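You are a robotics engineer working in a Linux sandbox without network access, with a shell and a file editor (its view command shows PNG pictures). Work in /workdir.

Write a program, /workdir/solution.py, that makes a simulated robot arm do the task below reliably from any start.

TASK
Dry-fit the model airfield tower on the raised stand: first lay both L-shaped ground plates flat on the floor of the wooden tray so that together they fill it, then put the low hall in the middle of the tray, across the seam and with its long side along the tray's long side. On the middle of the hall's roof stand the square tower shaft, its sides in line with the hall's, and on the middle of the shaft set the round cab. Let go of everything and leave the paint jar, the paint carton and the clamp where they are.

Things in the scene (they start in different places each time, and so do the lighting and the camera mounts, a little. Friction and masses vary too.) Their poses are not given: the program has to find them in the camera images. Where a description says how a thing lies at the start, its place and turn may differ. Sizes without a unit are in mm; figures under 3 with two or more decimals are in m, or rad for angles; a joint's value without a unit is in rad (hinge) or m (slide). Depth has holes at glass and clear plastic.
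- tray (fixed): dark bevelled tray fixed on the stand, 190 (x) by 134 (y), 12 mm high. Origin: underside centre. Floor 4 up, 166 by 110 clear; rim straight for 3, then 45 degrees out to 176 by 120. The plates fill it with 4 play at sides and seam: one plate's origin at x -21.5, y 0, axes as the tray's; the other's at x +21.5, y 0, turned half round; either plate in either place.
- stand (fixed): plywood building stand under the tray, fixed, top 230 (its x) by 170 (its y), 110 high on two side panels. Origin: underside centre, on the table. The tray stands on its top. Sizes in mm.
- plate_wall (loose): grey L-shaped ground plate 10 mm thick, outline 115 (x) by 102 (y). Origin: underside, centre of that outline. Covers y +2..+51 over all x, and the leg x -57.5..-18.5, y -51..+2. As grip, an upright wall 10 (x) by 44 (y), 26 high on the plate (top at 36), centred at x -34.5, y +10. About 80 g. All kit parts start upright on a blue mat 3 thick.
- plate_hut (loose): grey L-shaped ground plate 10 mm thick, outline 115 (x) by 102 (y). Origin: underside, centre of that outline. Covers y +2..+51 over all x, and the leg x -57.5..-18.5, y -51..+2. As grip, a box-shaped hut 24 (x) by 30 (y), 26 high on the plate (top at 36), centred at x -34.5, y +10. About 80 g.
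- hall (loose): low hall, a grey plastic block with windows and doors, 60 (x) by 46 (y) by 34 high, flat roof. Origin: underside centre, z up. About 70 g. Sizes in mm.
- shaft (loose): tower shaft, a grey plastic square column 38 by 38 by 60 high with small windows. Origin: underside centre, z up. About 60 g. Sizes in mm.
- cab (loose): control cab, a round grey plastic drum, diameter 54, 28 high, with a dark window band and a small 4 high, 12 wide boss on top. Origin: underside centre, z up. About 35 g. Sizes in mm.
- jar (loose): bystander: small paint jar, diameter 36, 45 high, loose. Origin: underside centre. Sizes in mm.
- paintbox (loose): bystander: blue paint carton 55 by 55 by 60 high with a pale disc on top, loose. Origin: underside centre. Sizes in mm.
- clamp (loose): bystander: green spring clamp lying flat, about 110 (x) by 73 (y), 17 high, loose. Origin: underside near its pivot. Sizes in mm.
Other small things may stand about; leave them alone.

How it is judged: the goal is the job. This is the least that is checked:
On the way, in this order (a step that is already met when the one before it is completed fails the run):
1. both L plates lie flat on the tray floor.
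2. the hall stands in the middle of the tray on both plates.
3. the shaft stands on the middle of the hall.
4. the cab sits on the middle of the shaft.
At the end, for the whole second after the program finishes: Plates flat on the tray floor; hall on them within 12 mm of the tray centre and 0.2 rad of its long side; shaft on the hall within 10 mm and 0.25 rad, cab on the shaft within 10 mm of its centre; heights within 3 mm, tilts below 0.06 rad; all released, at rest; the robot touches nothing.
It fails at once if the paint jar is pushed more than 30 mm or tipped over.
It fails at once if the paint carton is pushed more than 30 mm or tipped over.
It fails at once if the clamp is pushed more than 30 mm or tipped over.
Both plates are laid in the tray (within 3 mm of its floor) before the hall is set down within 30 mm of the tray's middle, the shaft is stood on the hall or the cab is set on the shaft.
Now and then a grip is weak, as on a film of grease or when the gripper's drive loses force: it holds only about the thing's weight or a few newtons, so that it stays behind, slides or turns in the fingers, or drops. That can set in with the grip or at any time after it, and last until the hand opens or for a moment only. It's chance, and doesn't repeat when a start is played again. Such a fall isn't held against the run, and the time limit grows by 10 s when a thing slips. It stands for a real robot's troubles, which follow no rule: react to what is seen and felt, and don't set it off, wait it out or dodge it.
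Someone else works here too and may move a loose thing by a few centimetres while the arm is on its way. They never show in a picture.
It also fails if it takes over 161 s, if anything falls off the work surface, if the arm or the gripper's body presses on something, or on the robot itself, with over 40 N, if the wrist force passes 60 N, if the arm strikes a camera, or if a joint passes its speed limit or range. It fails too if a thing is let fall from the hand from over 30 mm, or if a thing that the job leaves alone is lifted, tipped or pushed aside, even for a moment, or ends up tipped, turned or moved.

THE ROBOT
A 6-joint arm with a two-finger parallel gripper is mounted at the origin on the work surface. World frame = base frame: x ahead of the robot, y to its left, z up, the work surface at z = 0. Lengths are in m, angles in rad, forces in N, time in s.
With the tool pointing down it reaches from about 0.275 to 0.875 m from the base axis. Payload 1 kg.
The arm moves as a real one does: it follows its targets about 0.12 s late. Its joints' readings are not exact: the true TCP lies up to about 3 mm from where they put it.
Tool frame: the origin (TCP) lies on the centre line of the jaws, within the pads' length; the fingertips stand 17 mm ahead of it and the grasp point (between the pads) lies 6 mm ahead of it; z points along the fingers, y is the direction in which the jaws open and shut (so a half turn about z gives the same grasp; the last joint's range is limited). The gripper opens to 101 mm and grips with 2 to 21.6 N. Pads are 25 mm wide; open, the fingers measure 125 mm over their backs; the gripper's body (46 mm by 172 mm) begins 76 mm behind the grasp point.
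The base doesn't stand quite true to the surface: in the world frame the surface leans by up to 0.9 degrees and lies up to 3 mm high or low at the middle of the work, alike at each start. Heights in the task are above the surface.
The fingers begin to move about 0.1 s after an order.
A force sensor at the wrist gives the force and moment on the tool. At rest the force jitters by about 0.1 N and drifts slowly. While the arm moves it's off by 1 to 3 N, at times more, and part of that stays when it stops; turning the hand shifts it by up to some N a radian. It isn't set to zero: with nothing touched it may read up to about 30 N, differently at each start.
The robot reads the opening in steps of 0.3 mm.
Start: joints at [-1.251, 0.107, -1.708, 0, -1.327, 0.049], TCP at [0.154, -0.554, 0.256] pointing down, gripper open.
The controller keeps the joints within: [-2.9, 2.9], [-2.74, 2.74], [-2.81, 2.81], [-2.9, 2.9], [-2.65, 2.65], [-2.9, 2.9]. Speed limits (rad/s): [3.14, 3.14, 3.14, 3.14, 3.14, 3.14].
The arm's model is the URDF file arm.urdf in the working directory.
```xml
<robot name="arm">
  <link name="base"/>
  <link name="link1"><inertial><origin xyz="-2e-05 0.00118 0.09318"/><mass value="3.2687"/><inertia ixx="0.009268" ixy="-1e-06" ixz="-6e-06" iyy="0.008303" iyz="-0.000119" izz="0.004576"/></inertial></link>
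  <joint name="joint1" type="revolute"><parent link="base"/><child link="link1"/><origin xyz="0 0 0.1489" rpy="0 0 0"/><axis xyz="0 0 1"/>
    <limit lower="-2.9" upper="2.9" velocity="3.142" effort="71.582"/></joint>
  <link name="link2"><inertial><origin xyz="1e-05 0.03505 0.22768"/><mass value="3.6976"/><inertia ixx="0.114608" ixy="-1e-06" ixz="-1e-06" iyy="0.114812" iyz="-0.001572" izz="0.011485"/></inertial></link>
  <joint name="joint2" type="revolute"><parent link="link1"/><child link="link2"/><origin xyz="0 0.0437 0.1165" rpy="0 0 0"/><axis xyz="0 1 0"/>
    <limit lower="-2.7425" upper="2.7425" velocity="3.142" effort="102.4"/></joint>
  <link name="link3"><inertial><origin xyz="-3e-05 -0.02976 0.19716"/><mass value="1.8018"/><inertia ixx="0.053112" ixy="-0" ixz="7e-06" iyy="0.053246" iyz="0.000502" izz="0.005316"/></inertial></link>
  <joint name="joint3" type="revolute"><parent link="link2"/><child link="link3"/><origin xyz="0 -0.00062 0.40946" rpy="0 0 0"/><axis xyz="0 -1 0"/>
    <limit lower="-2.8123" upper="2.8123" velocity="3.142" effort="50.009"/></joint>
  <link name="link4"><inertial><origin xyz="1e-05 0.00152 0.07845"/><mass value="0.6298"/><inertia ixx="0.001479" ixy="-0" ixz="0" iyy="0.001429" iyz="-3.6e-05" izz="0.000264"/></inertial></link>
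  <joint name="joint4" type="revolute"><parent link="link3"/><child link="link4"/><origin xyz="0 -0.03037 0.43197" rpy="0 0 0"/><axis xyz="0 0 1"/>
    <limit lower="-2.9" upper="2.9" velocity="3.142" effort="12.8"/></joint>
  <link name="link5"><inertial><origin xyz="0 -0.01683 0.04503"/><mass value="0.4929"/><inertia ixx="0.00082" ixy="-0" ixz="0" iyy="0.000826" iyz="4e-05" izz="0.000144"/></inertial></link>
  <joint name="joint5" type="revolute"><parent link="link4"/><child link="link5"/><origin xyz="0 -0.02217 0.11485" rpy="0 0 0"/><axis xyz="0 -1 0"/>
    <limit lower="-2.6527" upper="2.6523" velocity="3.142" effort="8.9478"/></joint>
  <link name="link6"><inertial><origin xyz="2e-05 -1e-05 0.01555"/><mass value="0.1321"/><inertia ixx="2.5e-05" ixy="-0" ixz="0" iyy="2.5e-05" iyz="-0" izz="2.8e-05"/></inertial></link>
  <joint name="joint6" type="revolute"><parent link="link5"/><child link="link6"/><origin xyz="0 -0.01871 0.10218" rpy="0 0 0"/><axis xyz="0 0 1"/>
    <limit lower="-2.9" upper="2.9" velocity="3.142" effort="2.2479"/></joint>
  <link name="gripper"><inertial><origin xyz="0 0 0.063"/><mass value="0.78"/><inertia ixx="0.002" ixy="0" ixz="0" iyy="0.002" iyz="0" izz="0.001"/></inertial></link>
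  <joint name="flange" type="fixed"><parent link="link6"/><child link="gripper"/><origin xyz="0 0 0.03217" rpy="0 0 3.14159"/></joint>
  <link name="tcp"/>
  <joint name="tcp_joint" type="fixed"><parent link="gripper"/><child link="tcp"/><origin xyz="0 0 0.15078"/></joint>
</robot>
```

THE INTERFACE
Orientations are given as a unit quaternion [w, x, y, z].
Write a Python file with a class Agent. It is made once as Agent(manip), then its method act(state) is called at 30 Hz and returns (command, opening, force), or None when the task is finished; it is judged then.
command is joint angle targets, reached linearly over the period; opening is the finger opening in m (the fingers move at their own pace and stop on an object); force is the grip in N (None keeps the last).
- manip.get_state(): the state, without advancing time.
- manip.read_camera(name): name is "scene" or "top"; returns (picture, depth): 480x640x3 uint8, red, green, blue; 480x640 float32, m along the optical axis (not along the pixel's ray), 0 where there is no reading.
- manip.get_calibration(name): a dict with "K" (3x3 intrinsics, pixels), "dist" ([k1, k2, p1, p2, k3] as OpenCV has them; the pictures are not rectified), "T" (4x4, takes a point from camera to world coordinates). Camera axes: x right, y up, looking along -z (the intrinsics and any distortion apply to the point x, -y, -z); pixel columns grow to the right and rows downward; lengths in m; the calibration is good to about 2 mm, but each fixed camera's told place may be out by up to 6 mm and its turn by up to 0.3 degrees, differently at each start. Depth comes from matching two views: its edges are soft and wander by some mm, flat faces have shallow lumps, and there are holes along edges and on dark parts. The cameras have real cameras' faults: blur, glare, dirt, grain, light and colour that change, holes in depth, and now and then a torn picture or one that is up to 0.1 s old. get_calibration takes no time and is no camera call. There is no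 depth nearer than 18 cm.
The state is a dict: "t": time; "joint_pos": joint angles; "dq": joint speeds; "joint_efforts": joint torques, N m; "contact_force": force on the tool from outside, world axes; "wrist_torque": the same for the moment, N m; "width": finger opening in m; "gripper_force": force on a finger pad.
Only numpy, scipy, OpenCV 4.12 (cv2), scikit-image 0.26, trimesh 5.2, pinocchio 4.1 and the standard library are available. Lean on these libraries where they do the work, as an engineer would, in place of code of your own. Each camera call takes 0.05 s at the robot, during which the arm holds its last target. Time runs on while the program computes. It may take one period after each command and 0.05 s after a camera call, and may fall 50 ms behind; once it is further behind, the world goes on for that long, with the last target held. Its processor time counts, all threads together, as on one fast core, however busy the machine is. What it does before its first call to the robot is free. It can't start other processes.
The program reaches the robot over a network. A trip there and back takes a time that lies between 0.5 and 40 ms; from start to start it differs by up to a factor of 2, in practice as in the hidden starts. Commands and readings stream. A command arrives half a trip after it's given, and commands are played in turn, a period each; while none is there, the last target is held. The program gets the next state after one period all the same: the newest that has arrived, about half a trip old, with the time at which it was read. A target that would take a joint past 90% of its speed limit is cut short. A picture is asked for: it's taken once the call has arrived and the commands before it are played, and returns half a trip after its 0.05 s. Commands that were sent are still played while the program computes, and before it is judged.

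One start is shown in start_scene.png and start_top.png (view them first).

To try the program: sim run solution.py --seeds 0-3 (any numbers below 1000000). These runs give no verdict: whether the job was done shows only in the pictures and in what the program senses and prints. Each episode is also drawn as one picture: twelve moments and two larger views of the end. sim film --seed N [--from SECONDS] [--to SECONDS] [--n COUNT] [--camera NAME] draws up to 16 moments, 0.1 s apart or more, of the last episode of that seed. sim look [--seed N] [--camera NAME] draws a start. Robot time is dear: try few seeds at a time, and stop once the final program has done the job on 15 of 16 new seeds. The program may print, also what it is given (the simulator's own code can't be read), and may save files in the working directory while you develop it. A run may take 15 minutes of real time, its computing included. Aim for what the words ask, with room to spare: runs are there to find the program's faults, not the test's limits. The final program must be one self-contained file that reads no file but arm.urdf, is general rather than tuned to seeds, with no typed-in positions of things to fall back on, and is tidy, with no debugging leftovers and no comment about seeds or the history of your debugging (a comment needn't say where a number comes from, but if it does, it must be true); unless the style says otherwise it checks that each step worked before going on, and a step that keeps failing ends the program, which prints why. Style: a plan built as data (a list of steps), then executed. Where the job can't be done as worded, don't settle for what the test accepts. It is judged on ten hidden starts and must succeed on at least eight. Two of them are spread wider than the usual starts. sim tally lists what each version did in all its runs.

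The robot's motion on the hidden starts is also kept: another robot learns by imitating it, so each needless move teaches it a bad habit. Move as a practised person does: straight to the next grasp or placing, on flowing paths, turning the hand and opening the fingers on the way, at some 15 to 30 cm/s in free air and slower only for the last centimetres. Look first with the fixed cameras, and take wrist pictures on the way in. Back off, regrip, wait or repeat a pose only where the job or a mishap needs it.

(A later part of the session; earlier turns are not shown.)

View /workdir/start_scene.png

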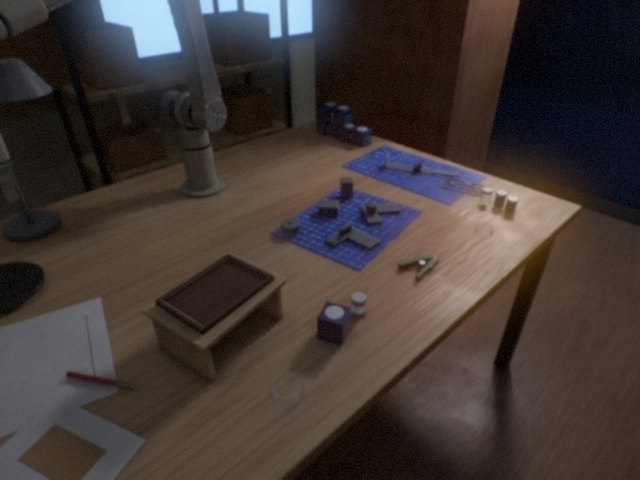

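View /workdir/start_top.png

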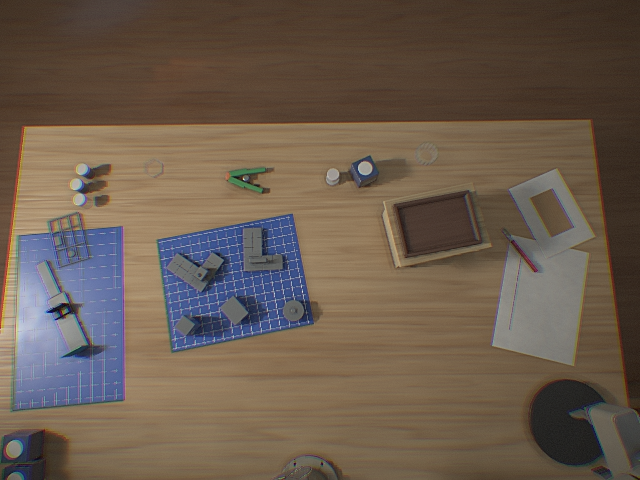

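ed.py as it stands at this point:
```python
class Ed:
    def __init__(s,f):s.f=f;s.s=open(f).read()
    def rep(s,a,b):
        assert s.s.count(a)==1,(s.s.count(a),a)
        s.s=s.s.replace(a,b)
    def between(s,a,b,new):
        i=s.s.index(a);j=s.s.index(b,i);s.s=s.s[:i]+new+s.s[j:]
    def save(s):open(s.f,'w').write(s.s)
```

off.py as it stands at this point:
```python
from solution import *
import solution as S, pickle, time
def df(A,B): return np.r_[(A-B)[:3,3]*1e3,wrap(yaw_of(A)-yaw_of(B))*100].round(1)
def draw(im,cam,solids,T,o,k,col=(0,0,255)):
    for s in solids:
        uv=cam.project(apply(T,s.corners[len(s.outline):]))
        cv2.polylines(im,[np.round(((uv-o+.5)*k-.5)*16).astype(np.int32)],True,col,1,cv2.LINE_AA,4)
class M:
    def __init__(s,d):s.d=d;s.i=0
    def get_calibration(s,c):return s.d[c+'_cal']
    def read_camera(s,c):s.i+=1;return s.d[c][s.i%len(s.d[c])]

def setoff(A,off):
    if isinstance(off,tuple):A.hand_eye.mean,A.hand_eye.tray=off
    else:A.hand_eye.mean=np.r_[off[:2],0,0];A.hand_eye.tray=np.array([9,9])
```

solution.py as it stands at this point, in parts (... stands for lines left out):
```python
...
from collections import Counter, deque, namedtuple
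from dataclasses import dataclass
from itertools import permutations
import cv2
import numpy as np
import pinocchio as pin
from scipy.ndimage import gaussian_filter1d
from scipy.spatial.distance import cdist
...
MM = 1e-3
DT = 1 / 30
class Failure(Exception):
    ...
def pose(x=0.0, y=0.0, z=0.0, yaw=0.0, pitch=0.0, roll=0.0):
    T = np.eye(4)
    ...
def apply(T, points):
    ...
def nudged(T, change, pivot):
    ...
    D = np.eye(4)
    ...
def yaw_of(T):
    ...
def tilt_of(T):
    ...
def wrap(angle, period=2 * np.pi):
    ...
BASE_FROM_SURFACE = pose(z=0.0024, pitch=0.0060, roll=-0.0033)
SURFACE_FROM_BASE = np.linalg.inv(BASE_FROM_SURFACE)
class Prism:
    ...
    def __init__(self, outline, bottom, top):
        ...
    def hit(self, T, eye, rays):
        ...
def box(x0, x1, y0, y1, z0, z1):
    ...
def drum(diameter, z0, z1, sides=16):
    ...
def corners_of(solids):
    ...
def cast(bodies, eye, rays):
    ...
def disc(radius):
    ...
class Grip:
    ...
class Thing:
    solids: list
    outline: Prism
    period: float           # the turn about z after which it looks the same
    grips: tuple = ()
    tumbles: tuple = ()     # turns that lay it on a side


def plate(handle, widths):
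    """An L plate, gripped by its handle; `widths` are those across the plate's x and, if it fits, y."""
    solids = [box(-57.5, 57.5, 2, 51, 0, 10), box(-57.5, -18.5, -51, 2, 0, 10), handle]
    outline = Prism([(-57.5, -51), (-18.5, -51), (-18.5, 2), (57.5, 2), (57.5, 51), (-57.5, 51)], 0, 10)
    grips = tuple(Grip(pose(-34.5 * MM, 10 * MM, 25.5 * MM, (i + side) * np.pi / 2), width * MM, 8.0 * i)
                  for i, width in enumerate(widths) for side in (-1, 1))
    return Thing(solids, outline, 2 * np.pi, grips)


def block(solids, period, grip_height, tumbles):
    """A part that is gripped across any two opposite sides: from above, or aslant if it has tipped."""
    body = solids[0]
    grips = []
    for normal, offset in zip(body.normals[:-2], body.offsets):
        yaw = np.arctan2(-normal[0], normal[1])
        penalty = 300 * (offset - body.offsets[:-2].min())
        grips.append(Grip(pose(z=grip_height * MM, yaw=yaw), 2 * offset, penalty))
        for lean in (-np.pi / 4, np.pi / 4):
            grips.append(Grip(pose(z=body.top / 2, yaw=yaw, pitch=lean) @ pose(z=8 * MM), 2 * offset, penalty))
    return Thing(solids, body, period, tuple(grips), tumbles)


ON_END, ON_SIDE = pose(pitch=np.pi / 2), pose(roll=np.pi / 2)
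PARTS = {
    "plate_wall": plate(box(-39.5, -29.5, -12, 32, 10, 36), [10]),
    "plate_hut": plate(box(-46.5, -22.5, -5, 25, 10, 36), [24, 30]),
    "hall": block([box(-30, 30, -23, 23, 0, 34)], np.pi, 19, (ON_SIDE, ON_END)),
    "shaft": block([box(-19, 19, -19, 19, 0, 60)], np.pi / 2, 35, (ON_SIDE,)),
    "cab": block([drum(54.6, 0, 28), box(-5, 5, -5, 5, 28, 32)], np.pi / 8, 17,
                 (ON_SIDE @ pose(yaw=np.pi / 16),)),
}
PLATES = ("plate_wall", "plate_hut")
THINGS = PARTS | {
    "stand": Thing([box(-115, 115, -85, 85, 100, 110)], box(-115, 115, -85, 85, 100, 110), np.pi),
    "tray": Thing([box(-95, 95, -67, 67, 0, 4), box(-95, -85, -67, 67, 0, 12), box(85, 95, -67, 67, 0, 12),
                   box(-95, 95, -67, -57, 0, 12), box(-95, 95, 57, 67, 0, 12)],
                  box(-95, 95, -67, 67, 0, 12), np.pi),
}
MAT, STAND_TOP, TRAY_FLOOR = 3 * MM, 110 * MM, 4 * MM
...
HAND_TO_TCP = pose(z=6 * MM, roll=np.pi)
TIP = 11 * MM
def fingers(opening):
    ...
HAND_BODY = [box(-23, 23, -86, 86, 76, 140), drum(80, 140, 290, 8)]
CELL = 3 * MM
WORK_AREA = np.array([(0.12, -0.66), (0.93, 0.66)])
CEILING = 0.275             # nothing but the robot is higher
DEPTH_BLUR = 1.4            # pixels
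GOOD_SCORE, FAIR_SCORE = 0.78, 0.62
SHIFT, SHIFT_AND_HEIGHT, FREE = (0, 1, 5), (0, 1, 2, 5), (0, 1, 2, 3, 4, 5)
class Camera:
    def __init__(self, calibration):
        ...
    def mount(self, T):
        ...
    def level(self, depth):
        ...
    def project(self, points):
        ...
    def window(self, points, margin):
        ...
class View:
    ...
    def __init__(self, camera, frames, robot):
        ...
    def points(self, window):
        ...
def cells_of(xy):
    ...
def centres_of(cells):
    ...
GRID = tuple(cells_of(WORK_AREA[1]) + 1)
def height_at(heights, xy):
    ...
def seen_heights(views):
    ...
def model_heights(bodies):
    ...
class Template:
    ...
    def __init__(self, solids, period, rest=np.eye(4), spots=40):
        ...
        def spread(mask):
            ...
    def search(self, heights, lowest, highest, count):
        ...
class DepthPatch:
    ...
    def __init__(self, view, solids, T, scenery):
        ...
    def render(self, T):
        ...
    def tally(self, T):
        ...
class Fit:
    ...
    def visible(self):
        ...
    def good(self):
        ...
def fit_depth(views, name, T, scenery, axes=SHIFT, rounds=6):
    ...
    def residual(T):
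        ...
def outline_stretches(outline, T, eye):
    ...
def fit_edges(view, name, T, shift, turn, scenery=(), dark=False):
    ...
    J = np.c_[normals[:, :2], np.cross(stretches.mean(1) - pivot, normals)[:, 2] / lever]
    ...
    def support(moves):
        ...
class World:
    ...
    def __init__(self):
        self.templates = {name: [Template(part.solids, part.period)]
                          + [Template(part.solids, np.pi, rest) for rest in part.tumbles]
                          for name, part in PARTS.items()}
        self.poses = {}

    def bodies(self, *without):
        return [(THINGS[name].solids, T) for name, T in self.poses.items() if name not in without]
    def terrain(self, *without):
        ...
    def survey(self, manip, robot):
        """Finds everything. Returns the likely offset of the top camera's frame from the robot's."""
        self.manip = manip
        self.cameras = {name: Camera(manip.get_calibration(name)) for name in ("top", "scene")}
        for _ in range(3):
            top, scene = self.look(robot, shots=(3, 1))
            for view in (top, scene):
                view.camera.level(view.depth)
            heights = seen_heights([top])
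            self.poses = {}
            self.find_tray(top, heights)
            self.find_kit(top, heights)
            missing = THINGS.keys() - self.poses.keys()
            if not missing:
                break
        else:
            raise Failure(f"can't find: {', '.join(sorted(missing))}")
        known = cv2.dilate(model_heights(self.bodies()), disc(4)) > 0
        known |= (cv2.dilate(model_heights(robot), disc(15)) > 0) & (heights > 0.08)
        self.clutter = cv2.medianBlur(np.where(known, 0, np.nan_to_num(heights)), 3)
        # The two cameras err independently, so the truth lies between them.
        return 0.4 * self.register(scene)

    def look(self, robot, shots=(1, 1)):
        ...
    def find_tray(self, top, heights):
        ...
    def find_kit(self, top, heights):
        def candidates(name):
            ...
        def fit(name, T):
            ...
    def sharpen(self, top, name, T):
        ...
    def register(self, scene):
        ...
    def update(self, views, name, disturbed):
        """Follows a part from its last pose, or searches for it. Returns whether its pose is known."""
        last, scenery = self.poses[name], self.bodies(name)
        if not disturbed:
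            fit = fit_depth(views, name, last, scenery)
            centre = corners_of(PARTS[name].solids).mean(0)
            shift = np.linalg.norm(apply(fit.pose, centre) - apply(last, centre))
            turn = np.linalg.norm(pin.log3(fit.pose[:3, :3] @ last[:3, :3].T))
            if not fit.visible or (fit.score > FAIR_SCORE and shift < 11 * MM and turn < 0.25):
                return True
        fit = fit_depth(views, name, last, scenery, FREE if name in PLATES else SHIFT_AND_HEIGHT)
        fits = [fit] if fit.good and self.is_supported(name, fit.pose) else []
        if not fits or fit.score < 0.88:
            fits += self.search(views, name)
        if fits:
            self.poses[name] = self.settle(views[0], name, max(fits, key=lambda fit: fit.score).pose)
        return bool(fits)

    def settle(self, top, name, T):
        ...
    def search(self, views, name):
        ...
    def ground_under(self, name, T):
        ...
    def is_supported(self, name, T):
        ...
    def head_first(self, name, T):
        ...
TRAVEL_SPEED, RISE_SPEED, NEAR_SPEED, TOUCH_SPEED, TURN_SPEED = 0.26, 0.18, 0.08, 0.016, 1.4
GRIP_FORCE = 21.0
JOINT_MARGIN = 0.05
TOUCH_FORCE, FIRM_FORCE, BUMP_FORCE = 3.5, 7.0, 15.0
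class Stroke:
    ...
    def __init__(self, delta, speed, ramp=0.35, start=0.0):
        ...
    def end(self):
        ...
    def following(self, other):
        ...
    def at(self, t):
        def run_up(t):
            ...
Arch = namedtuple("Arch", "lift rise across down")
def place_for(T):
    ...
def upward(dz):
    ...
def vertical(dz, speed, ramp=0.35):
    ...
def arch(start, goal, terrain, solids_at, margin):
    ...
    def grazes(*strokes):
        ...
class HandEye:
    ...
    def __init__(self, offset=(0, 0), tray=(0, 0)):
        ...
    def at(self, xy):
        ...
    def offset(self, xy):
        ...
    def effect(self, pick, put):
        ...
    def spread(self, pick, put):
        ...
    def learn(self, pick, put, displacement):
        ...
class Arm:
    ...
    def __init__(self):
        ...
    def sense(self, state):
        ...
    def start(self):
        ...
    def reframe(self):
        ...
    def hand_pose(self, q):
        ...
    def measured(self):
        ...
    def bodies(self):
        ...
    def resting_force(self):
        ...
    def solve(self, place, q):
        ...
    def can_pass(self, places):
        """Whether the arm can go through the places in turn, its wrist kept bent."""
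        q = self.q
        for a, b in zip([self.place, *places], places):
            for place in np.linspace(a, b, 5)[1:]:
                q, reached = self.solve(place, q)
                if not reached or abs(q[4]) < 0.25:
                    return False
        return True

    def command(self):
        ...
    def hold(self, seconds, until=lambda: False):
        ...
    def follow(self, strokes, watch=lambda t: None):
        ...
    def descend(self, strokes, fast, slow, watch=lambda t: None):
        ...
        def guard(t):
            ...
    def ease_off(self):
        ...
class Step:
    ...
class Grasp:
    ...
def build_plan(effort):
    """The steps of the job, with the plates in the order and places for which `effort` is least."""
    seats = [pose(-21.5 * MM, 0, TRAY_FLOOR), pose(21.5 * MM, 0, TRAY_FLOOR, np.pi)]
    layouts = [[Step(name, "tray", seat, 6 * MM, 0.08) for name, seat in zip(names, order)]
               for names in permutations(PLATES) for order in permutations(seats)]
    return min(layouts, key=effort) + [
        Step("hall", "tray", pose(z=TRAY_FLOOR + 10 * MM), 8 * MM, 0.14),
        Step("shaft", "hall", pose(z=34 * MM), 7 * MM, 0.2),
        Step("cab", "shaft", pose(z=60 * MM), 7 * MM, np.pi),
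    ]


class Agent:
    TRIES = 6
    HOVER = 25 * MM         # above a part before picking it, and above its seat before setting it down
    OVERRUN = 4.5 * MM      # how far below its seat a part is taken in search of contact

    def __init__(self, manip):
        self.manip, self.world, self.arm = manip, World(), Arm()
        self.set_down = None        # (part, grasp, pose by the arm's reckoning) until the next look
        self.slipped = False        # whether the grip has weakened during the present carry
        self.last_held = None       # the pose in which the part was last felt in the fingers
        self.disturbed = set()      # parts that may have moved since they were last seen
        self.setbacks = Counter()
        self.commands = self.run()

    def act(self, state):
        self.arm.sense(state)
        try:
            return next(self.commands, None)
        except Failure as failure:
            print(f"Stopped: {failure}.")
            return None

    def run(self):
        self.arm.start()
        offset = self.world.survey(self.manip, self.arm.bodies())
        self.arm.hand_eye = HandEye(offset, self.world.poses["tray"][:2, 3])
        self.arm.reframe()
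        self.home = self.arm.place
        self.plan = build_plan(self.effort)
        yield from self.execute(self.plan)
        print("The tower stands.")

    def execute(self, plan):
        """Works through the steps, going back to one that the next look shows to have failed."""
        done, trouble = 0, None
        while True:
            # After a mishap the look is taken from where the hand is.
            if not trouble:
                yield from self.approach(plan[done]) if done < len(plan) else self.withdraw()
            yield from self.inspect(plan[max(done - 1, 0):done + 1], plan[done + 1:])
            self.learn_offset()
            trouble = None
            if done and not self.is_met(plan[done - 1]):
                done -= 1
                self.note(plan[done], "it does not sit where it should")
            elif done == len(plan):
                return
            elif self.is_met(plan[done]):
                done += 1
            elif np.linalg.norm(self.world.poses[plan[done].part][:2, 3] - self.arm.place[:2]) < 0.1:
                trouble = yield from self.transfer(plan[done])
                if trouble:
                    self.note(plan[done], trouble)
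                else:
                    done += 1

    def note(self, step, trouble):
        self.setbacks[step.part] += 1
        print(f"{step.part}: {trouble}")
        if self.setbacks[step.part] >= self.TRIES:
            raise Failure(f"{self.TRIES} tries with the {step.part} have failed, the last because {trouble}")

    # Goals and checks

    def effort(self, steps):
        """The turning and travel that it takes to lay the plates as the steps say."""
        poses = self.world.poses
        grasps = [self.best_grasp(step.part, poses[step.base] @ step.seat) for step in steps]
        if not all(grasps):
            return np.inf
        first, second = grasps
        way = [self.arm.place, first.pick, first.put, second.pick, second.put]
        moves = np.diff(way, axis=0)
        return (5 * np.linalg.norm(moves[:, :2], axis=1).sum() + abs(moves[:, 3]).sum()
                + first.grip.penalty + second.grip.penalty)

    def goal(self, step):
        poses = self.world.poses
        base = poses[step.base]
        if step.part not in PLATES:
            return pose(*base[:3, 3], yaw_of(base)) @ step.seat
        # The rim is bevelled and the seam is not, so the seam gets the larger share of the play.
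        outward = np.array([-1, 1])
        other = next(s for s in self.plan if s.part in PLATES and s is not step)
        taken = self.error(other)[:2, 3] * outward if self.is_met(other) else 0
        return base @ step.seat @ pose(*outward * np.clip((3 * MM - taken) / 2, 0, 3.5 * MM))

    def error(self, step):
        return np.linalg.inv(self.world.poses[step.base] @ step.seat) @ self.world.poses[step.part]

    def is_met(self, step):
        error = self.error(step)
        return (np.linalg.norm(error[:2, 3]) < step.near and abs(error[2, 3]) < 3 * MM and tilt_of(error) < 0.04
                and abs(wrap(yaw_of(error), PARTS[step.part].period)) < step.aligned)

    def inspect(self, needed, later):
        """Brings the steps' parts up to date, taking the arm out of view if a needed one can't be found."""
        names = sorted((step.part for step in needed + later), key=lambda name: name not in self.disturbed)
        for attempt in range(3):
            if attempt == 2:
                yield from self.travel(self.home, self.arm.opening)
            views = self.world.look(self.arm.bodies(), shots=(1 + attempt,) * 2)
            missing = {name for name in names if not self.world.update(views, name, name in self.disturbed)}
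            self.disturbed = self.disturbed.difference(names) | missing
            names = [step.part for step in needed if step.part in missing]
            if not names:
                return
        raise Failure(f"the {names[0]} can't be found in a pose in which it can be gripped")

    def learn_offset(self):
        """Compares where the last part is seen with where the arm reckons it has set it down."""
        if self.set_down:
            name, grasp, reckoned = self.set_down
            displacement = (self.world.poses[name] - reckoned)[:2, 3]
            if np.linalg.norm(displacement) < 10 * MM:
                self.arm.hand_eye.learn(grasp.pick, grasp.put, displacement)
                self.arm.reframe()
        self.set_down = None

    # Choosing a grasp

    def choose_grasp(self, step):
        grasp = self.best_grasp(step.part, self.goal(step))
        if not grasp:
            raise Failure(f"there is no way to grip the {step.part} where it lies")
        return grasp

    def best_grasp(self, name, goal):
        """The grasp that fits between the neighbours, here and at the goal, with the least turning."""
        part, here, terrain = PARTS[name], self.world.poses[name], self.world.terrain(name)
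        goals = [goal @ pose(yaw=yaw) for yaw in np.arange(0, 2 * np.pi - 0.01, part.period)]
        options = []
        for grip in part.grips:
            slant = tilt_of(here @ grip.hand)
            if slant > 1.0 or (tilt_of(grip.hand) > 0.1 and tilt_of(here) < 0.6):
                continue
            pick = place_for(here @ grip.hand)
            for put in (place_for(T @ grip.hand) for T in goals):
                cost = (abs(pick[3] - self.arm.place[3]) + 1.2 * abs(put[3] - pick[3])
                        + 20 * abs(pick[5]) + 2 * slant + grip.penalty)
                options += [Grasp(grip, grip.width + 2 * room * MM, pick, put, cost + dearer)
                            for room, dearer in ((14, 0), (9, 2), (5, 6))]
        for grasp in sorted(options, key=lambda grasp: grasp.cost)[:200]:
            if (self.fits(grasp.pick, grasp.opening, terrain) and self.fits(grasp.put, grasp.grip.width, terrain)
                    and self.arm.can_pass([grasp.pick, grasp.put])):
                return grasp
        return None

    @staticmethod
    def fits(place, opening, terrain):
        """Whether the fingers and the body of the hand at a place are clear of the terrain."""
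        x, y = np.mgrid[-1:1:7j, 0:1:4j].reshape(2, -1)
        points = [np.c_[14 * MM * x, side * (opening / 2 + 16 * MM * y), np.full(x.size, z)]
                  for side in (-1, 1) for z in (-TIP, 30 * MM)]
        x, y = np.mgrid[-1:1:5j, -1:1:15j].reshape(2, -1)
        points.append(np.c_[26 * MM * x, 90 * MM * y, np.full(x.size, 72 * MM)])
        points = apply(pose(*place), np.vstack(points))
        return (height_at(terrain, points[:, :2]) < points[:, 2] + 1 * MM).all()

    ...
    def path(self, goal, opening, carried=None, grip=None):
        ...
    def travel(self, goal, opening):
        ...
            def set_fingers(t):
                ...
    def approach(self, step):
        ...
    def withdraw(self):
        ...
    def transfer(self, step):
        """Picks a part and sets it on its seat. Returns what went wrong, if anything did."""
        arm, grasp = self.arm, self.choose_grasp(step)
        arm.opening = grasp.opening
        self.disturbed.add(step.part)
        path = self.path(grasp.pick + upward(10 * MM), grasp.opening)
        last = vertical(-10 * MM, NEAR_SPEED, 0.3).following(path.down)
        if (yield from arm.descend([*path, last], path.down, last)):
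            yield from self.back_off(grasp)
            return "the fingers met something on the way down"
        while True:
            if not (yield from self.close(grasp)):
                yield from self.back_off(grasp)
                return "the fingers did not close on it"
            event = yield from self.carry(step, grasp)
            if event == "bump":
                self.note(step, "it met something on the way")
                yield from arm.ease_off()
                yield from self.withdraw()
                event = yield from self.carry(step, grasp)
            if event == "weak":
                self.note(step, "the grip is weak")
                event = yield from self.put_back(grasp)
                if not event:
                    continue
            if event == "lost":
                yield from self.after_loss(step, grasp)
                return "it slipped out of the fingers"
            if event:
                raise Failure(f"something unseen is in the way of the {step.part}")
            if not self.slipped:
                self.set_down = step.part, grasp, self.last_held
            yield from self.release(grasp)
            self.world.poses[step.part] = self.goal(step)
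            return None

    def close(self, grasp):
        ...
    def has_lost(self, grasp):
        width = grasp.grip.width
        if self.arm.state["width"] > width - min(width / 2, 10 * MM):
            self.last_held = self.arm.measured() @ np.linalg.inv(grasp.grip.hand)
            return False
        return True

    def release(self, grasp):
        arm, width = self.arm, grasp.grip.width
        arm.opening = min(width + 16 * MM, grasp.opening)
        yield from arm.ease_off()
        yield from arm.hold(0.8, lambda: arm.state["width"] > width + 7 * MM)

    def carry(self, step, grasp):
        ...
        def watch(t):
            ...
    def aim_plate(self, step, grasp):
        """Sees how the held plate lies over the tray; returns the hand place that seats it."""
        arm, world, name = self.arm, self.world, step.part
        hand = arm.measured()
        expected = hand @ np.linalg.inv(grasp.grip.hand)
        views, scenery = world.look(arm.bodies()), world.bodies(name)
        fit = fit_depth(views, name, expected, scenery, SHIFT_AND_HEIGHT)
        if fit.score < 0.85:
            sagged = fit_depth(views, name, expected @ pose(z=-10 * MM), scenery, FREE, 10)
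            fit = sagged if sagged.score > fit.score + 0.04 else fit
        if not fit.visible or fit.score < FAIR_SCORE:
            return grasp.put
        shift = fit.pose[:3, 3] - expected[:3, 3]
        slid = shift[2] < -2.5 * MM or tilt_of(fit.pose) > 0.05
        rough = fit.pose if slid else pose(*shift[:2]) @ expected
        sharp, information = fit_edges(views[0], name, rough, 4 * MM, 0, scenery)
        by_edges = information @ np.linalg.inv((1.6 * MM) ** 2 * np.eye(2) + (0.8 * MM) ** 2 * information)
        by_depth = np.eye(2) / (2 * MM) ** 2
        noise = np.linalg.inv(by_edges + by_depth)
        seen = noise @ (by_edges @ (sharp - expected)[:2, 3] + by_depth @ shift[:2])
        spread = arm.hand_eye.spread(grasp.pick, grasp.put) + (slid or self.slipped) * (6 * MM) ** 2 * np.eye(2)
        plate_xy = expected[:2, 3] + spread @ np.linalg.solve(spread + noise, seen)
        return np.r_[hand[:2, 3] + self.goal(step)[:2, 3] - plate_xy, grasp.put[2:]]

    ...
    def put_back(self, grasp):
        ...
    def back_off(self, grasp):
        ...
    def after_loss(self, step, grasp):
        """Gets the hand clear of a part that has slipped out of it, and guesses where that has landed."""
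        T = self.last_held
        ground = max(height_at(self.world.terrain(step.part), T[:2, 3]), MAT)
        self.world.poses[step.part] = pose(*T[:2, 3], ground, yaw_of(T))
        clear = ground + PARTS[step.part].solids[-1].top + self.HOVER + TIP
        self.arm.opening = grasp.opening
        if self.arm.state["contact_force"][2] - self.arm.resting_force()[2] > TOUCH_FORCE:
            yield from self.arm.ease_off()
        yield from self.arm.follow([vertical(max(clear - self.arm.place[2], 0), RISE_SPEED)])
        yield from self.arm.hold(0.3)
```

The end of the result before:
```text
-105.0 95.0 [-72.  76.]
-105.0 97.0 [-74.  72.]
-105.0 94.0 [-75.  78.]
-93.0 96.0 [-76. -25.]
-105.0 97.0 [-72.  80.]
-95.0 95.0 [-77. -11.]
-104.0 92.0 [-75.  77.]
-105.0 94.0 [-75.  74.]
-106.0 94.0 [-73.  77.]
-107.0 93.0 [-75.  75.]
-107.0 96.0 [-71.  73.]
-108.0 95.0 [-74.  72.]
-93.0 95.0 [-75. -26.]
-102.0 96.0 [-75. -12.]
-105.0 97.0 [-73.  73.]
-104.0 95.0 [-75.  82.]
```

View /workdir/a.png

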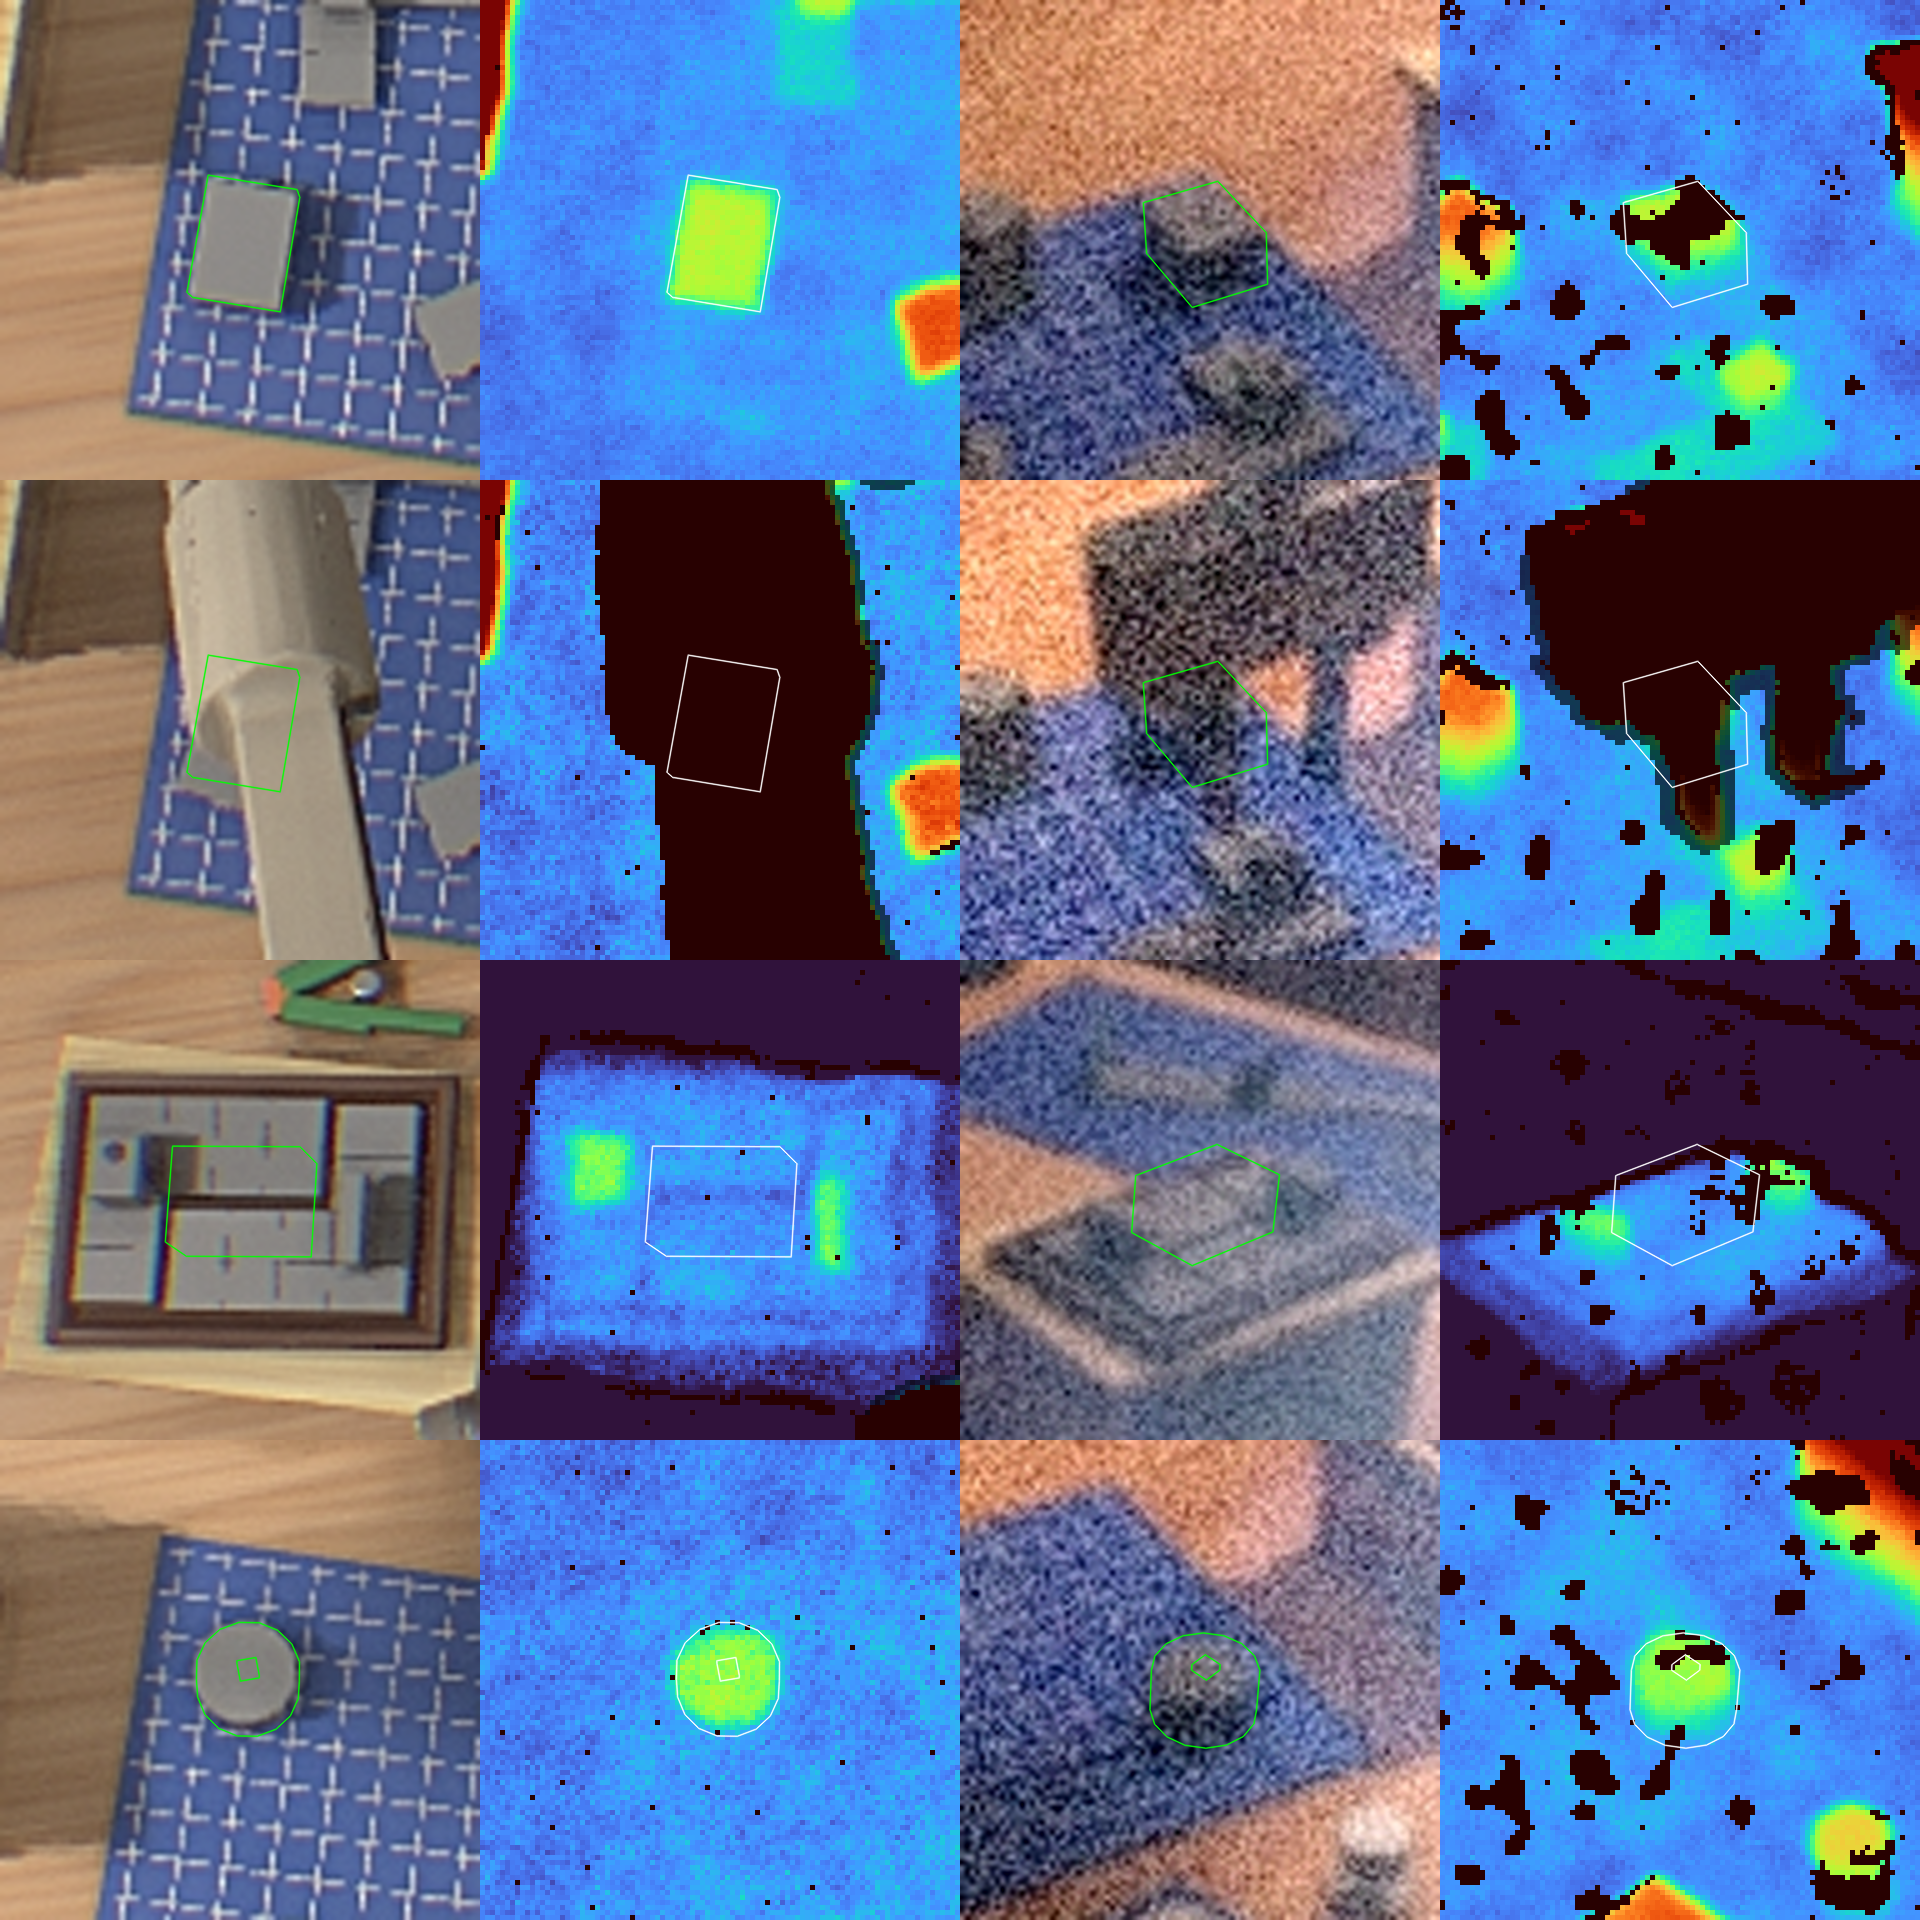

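```bash
cd /workdir; python - <<'E'
from ed import Ed
e=Ed('solution.py');rep,between=e.rep,e.between
between("def plate(handle","ON_END, ON_SIDE",'''def grips_on(body, height, penalties):
    """The grips across opposite sides of a solid; `penalties` says which widths (mm) may be used.

    The usual one is from above. A shallow or a slanting one reaches a part that lies close to
    the stand, and the most slanting one also stands up a part that has tipped.
    """
    centre = body.outline.mean(0)
    middle = max((body.bottom + body.top) / 2, min(height * MM, body.bottom + 16 * MM))
    grips = []
    for normal, offset in zip(body.normals[:-2], body.offsets):
        width, yaw = 2 * (offset - normal[:2] @ centre), np.arctan2(-normal[0], normal[1])
        penalty = penalties.get(round(width / MM))
        if penalty is not None:
            grips.append(Grip(pose(*centre, height * MM, yaw), width, penalty))
            grips.append(Grip(pose(*centre, body.top + 4 * MM, yaw), width, penalty + 25))
            grips += [Grip(pose(*centre, middle, yaw, lean) @ pose(z=8 * MM), width, penalty + 20)
                      for lean in np.array([-2, -1, 1, 2]) * np.pi / 8]
    return tuple(grips)


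def plate(handle, penalties):
    solids = [box(-57.5, 57.5, 2, 51, 0, 10), box(-57.5, -18.5, -51, 2, 0, 10), handle]
    outline = Prism([(-57.5, -51), (-18.5, -51), (-18.5, 2), (57.5, 2), (57.5, 51), (-57.5, 51)], 0, 10)
    return Thing(solids, outline, 2 * np.pi, grips_on(handle, 25.5, penalties))


def block(solids, period, height, penalties, tumbles):
    return Thing(solids, solids[0], period, grips_on(solids[0], height, penalties), tumbles)


''')
rep("[10]),","{10: 0}),");rep("[24, 30]),","{24: 0, 30: 8}),")
rep("19, (ON_SIDE, ON_END)","19, {46: 0, 60: 6}, (ON_SIDE, ON_END)");rep("35, (ON_SIDE,)","35, {38: 0}, (ON_SIDE,)");rep("np.pi / 8, 17,","np.pi / 8, 17, {54: 0},")
rep('''Thing([box(-115, 115, -85, 85, 100, 110)], box(''','''Thing([box(-115, 115, -85, 85, 100, 110), box(-105, -95, -75, 75, 0, 100), box(95, 105, -75, 75, 0, 100)],
                   box(''')
between("        options = []\n        for grip in part.grips","    @staticmethod\n    def fits",'''        picks = [(grip, place_for(here @ grip.hand)) for grip in part.grips if tilt_of(here @ grip.hand) < 1.0]
        costs = [abs(pick[3] - self.arm.place[3]) + 2 * abs(pick[4]) + 20 * abs(pick[5]) + grip.penalty
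                 for grip, pick in picks]
        best = None
        for i in np.argsort(costs):
            grip, pick = picks[i]
            if best and costs[i] >= best.cost:
                break
            room = next((r for r in (14, 9, 5) if self.fits(pick, grip.width + 2 * r * MM, terrain)), None)
            if room is None:
                continue
            for put in sorted((place_for(T @ grip.hand) for T in goals), key=lambda put: abs(put[3] - pick[3])):
                cost = costs[i] + 1.2 * abs(put[3] - pick[3]) + 0.5 * (14 - room)
                if best and cost >= best.cost:
                    break
                if self.fits(put, grip.width, terrain) and self.arm.can_pass([pick, put]):
                    best = Grasp(grip, grip.width + 2 * room * MM, pick, put, cost)
        return best

''')
rep("np.full(x.size, 72 * MM)","np.full(x.size, 74 * MM)")
rep("abs(q[4]) < 0.25","abs(q[4]) < 0.35")
rep("        self.poses = {}\n\n    def bodies","        self.poses = {}\n        self.surveyed = set()       # parts that still lie where the first, unhindered look saw them\n\n    def bodies")
rep("        known = cv2.dilate(model_heights(self.bodies()), disc(4)) > 0","        self.surveyed = set(PARTS)\n        known = cv2.dilate(model_heights(self.bodies()), disc(4)) > 0")
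rep("        fit = fit_depth(views, name, last, scenery, FREE if","        self.surveyed.discard(name)\n        fit = fit_depth(views, name, last, scenery, FREE if")
rep("            if not self.slipped:\n","            if self.is_held_true(step):\n")
rep("""        spread = arm.hand_eye.spread(grasp.pick, grasp.put) + (slid or self.slipped) * (6 * MM) ** 2 * np.eye(2)
""","""        spread = arm.hand_eye.spread(grasp.pick, grasp.put)
        if slid or not self.is_held_true(step):
            spread += (6 * MM) ** 2 * np.eye(2)
""")
rep("    def release(self",'''    def is_held_true(self, step):
        """Whether the part was gripped at a well-known pose and has not slid since."""
        return step.part in self.world.surveyed and not self.slipped

    def release(self''')
rep('''        print("The tower stands.")
''','''        print("The tower stands.")
        for name in sorted(self.fallen.difference(PLATES)):
            print(f"The {name} fell on the way, and the cameras can't tell whether it is now upside down.")
''')
rep("        self.setbacks = Counter()\n","        self.fallen = set()\n        self.setbacks = Counter()\n")
rep("        clear = ground +","        if T[2, 3] - ground > 0.04:\n            self.fallen.add(step.part)\n        clear = ground +")
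e.save()
E
cat > t10.py <<'E'
from off import *
import sys
rng=np.random.default_rng(0);res=[]
for seed in(0,1,6,16,17,18,19):
    sys.argv=['',str(seed)];g={'__name__':'x'};exec(open('show.py').read(),g);L=g['L'];W=g['world'](2)
    for i,(t,fr,st,off,poses) in enumerate(L):
        if st['gripper_force']>3 or t<2:continue
        A=Arm();setoff(A,off);A.sense(st);H=A.measured()
        if H[2,3]>.15:continue
        n=min(PARTS,key=lambda n:np.linalg.norm((poses[n]@PARTS[n].grips[0].hand-H)[:2,3]))
        v=g['views'](i);W.poses=dict(poses);true=poses[n]
        px=[fit_depth([x],n,true,W.bodies(n),rounds=0).pixels for x in v];out=[];t0=time.process_time()
        for k in range(6):
            a=rng.uniform(0,7);r=rng.uniform(.02,.05);W.poses=dict(poses);W.poses[n]=pose(r*np.cos(a),r*np.sin(a))@true@pose(yaw=rng.uniform(-.4,.4))
            ok=W.update(v,n,False);E=np.linalg.inv(true)@W.poses[n]
            out.append(f"{np.linalg.norm(E[:2,3])*1e3:.0f}/{abs(E[2,3])*1e3:.0f}/{tilt_of(E):.2f}" if ok else 'MISS')
        print(seed,t,n,px,out,round((time.process_time()-t0)/6,2))
E
OMP_NUM_THREADS=1 python t10.py | sed 's/np.int64//g'
```

```text
0 3.15 plate_wall [(132), (878)] ['MISS', 'MISS', 'MISS', 'MISS', '0/0/0.00', 'MISS'] 0.27
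0 11.87 plate_hut [(139), (912)] ['4/2/0.06', '4/2/0.06', '4/2/0.06', '4/2/0.06', '3/5/0.07', '4/2/0.06'] 0.16
0 20.1 hall [(49), (518)] ['3/1/0.00', '4/1/0.00', '4/1/0.00', '4/1/0.00', '3/1/0.00', '3/1/0.00'] 0.08
0 27.55 shaft [(0), (230)] ['3/0/0.00', '3/0/0.00', '3/0/0.00', '4/10/0.00', 'MISS', 'MISS'] 0.06
0 34.7 cab [(0), (275)] ['1/0/0.00', '2/0/0.00', '3/0/0.00', '1/0/0.00', '2/0/0.00', '2/0/0.00'] 0.04
1 4.93 plate_wall [(661), (318)] ['0/0/0.00', '0/0/0.00', '0/0/0.00', '0/0/0.00', '0/0/0.00', '1/0/0.00'] 0.17
1 12.88 plate_hut [(96), (421)] ['1/0/0.00', '1/0/0.00', '1/0/0.00', '1/0/0.00', '0/0/0.00', '0/0/0.00'] 0.14
1 21.02 hall [(44), (224)] ['1/0/0.00', '2/0/0.00', '2/0/0.00', '2/0/0.00', '2/0/0.00', '4/0/0.16'] 0.03
1 28.87 shaft [(208), (235)] ['2/0/0.00', '2/0/0.00', '2/0/0.00', '1/0/0.00', '0/0/0.00', '3/0/0.00'] 0.04
1 37.31 cab [(132), (150)] ['2/0/0.00', '3/0/0.00', '3/0/0.00', '3/0/0.00', '2/0/0.00', '2/0/0.00'] 0.05
6 3.23 plate_hut [(22), (905)] ['4/0/0.04', '5/1/0.06', '5/1/0.06', '4/2/0.07', '4/2/0.07', '5/1/0.06'] 0.1
6 11.65 plate_wall [(0), (742)] ['2/0/0.04', '2/0/0.04', '2/0/0.04', '2/0/0.04', '2/0/0.04', '3/0/0.00'] 0.14
6 19.56 hall [(0), (398)] ['2/0/0.00', '3/0/0.00', '3/0/0.00', '2/0/0.00', '2/0/0.00', '3/0/0.00'] 0.03
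6 26.93 shaft [(0), (248)] ['3/6/0.00', '3/0/0.00', '3/6/0.00', '7/8/0.00', '3/6/0.00', '4/0/0.00'] 0.07
6 34.77 cab [(114), (124)] ['2/2/0.00', '2/2/0.00', '2/2/0.00', '3/2/0.00', '2/2/0.00', '2/2/0.00'] 0.09
16 4.58 plate_hut [(394), (411)] ['1/0/0.00', '1/0/0.00', '1/0/0.00', '1/0/0.00', '1/0/0.00', '4/1/0.06'] 0.14
16 11.52 plate_wall [(96), (517)] ['2/0/0.00', '1/0/0.00', '4/0/0.04', '1/0/0.00', '1/0/0.00', '1/0/0.00'] 0.16
16 18.68 hall [(0), (272)] ['3/0/0.00', '2/0/0.00', '2/0/0.00', '3/0/0.00', '3/0/0.00', '3/0/0.00'] 0.11
16 25.0 shaft [(7), (270)] ['1/0/0.00', '0/0/0.00', '2/0/0.00', '4/0/0.00', '4/0/0.00', '1/0/0.00'] 0.02
16 32.12 cab [(171), (149)] ['1/0/0.00', '2/0/0.00', '1/0/0.00', '1/0/0.00', '2/0/0.00', '1/0/0.00'] 0.04
17 2.94 plate_wall [(147), (1026)] ['2/0/0.00', '6/1/0.09', '2/0/0.00', '2/0/0.00', '2/0/0.00', '2/0/0.00'] 0.16
17 10.66 plate_hut [(69), (863)] ['1/0/0.00', '1/0/0.00', '1/0/0.00', '1/0/0.00', '8/4/0.21', '1/0/0.00'] 0.17
17 19.44 hall [(0), (448)] ['1/0/0.00', '1/0/0.00', '1/0/0.00', '1/0/0.00', '3/0/0.00', '4/0/0.00'] 0.02
17 27.08 shaft [(0), (241)] ['19/31/1.60', '19/31/1.60', '2/0/0.00', '19/31/1.60', '19/31/1.60', '19/31/1.60'] 0.14
17 33.92 cab [(0), (250)] ['2/0/0.00', '2/0/0.00', '3/0/0.00', '3/0/0.19', '3/0/0.19', '3/0/0.00'] 0.07
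18 4.08 plate_hut [(126), (586)] ['1/0/0.00', '2/0/0.00', '1/0/0.00', '1/0/0.00', '6/0/0.00', '2/0/0.04'] 0.11
18 11.69 plate_wall [(344), (420)] ['0/0/0.00', '0/0/0.00', '0/0/0.00', '0/0/0.00', '6/2/0.08', '0/0/0.00'] 0.1
18 19.23 hall [(30), (209)] ['2/0/0.00', '1/0/0.13', '3/0/0.00', '1/0/0.00', '5/0/0.00', '1/0/0.13'] 0.04
18 25.57 shaft [(0), (199)] ['6/0/0.00', '11/1/0.13', '9/0/0.00', '6/0/0.00', '7/0/0.00', '7/5/0.00'] 0.04
18 33.62 cab [(42), (149)] ['6/0/0.00', '8/0/0.00', '8/0/0.00', '9/0/0.00', '3/0/0.00', '7/0/0.00'] 0.04
19 4.65 plate_hut [(329), (642)] ['0/2/0.06', '1/2/0.05', '1/2/0.05', '1/2/0.07', '1/2/0.06', '1/2/0.05'] 0.09
19 11.72 plate_wall [(287), (475)] ['1/0/0.05', '3/0/0.05', '1/0/0.05', '1/0/0.05', '0/0/0.05', '1/0/0.05'] 0.07
19 14.47 plate_wall [(287), (489)] ['19/0/0.05', '19/0/0.05', '19/0/0.05', '19/0/0.05', '19/0/0.05', '19/0/0.06'] 0.11
19 22.67 hall [(12), (258)] ['2/0/0.00', '1/0/0.00', '3/0/0.00', '3/0/0.00', '3/0/0.00', '1/0/0.00'] 0.03
19 29.55 shaft [(127), (270)] ['1/0/0.00', '2/0/0.00', '2/0/0.00', '2/0/0.00', '2/0/0.00', '2/0/0.00'] 0.04
19 36.63 cab [(28), (214)] ['3/0/0.00', '4/0/0.00', '3/0/0.00', '3/0/0.00', '3/0/0.00', '1/5/0.00'] 0.03
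```

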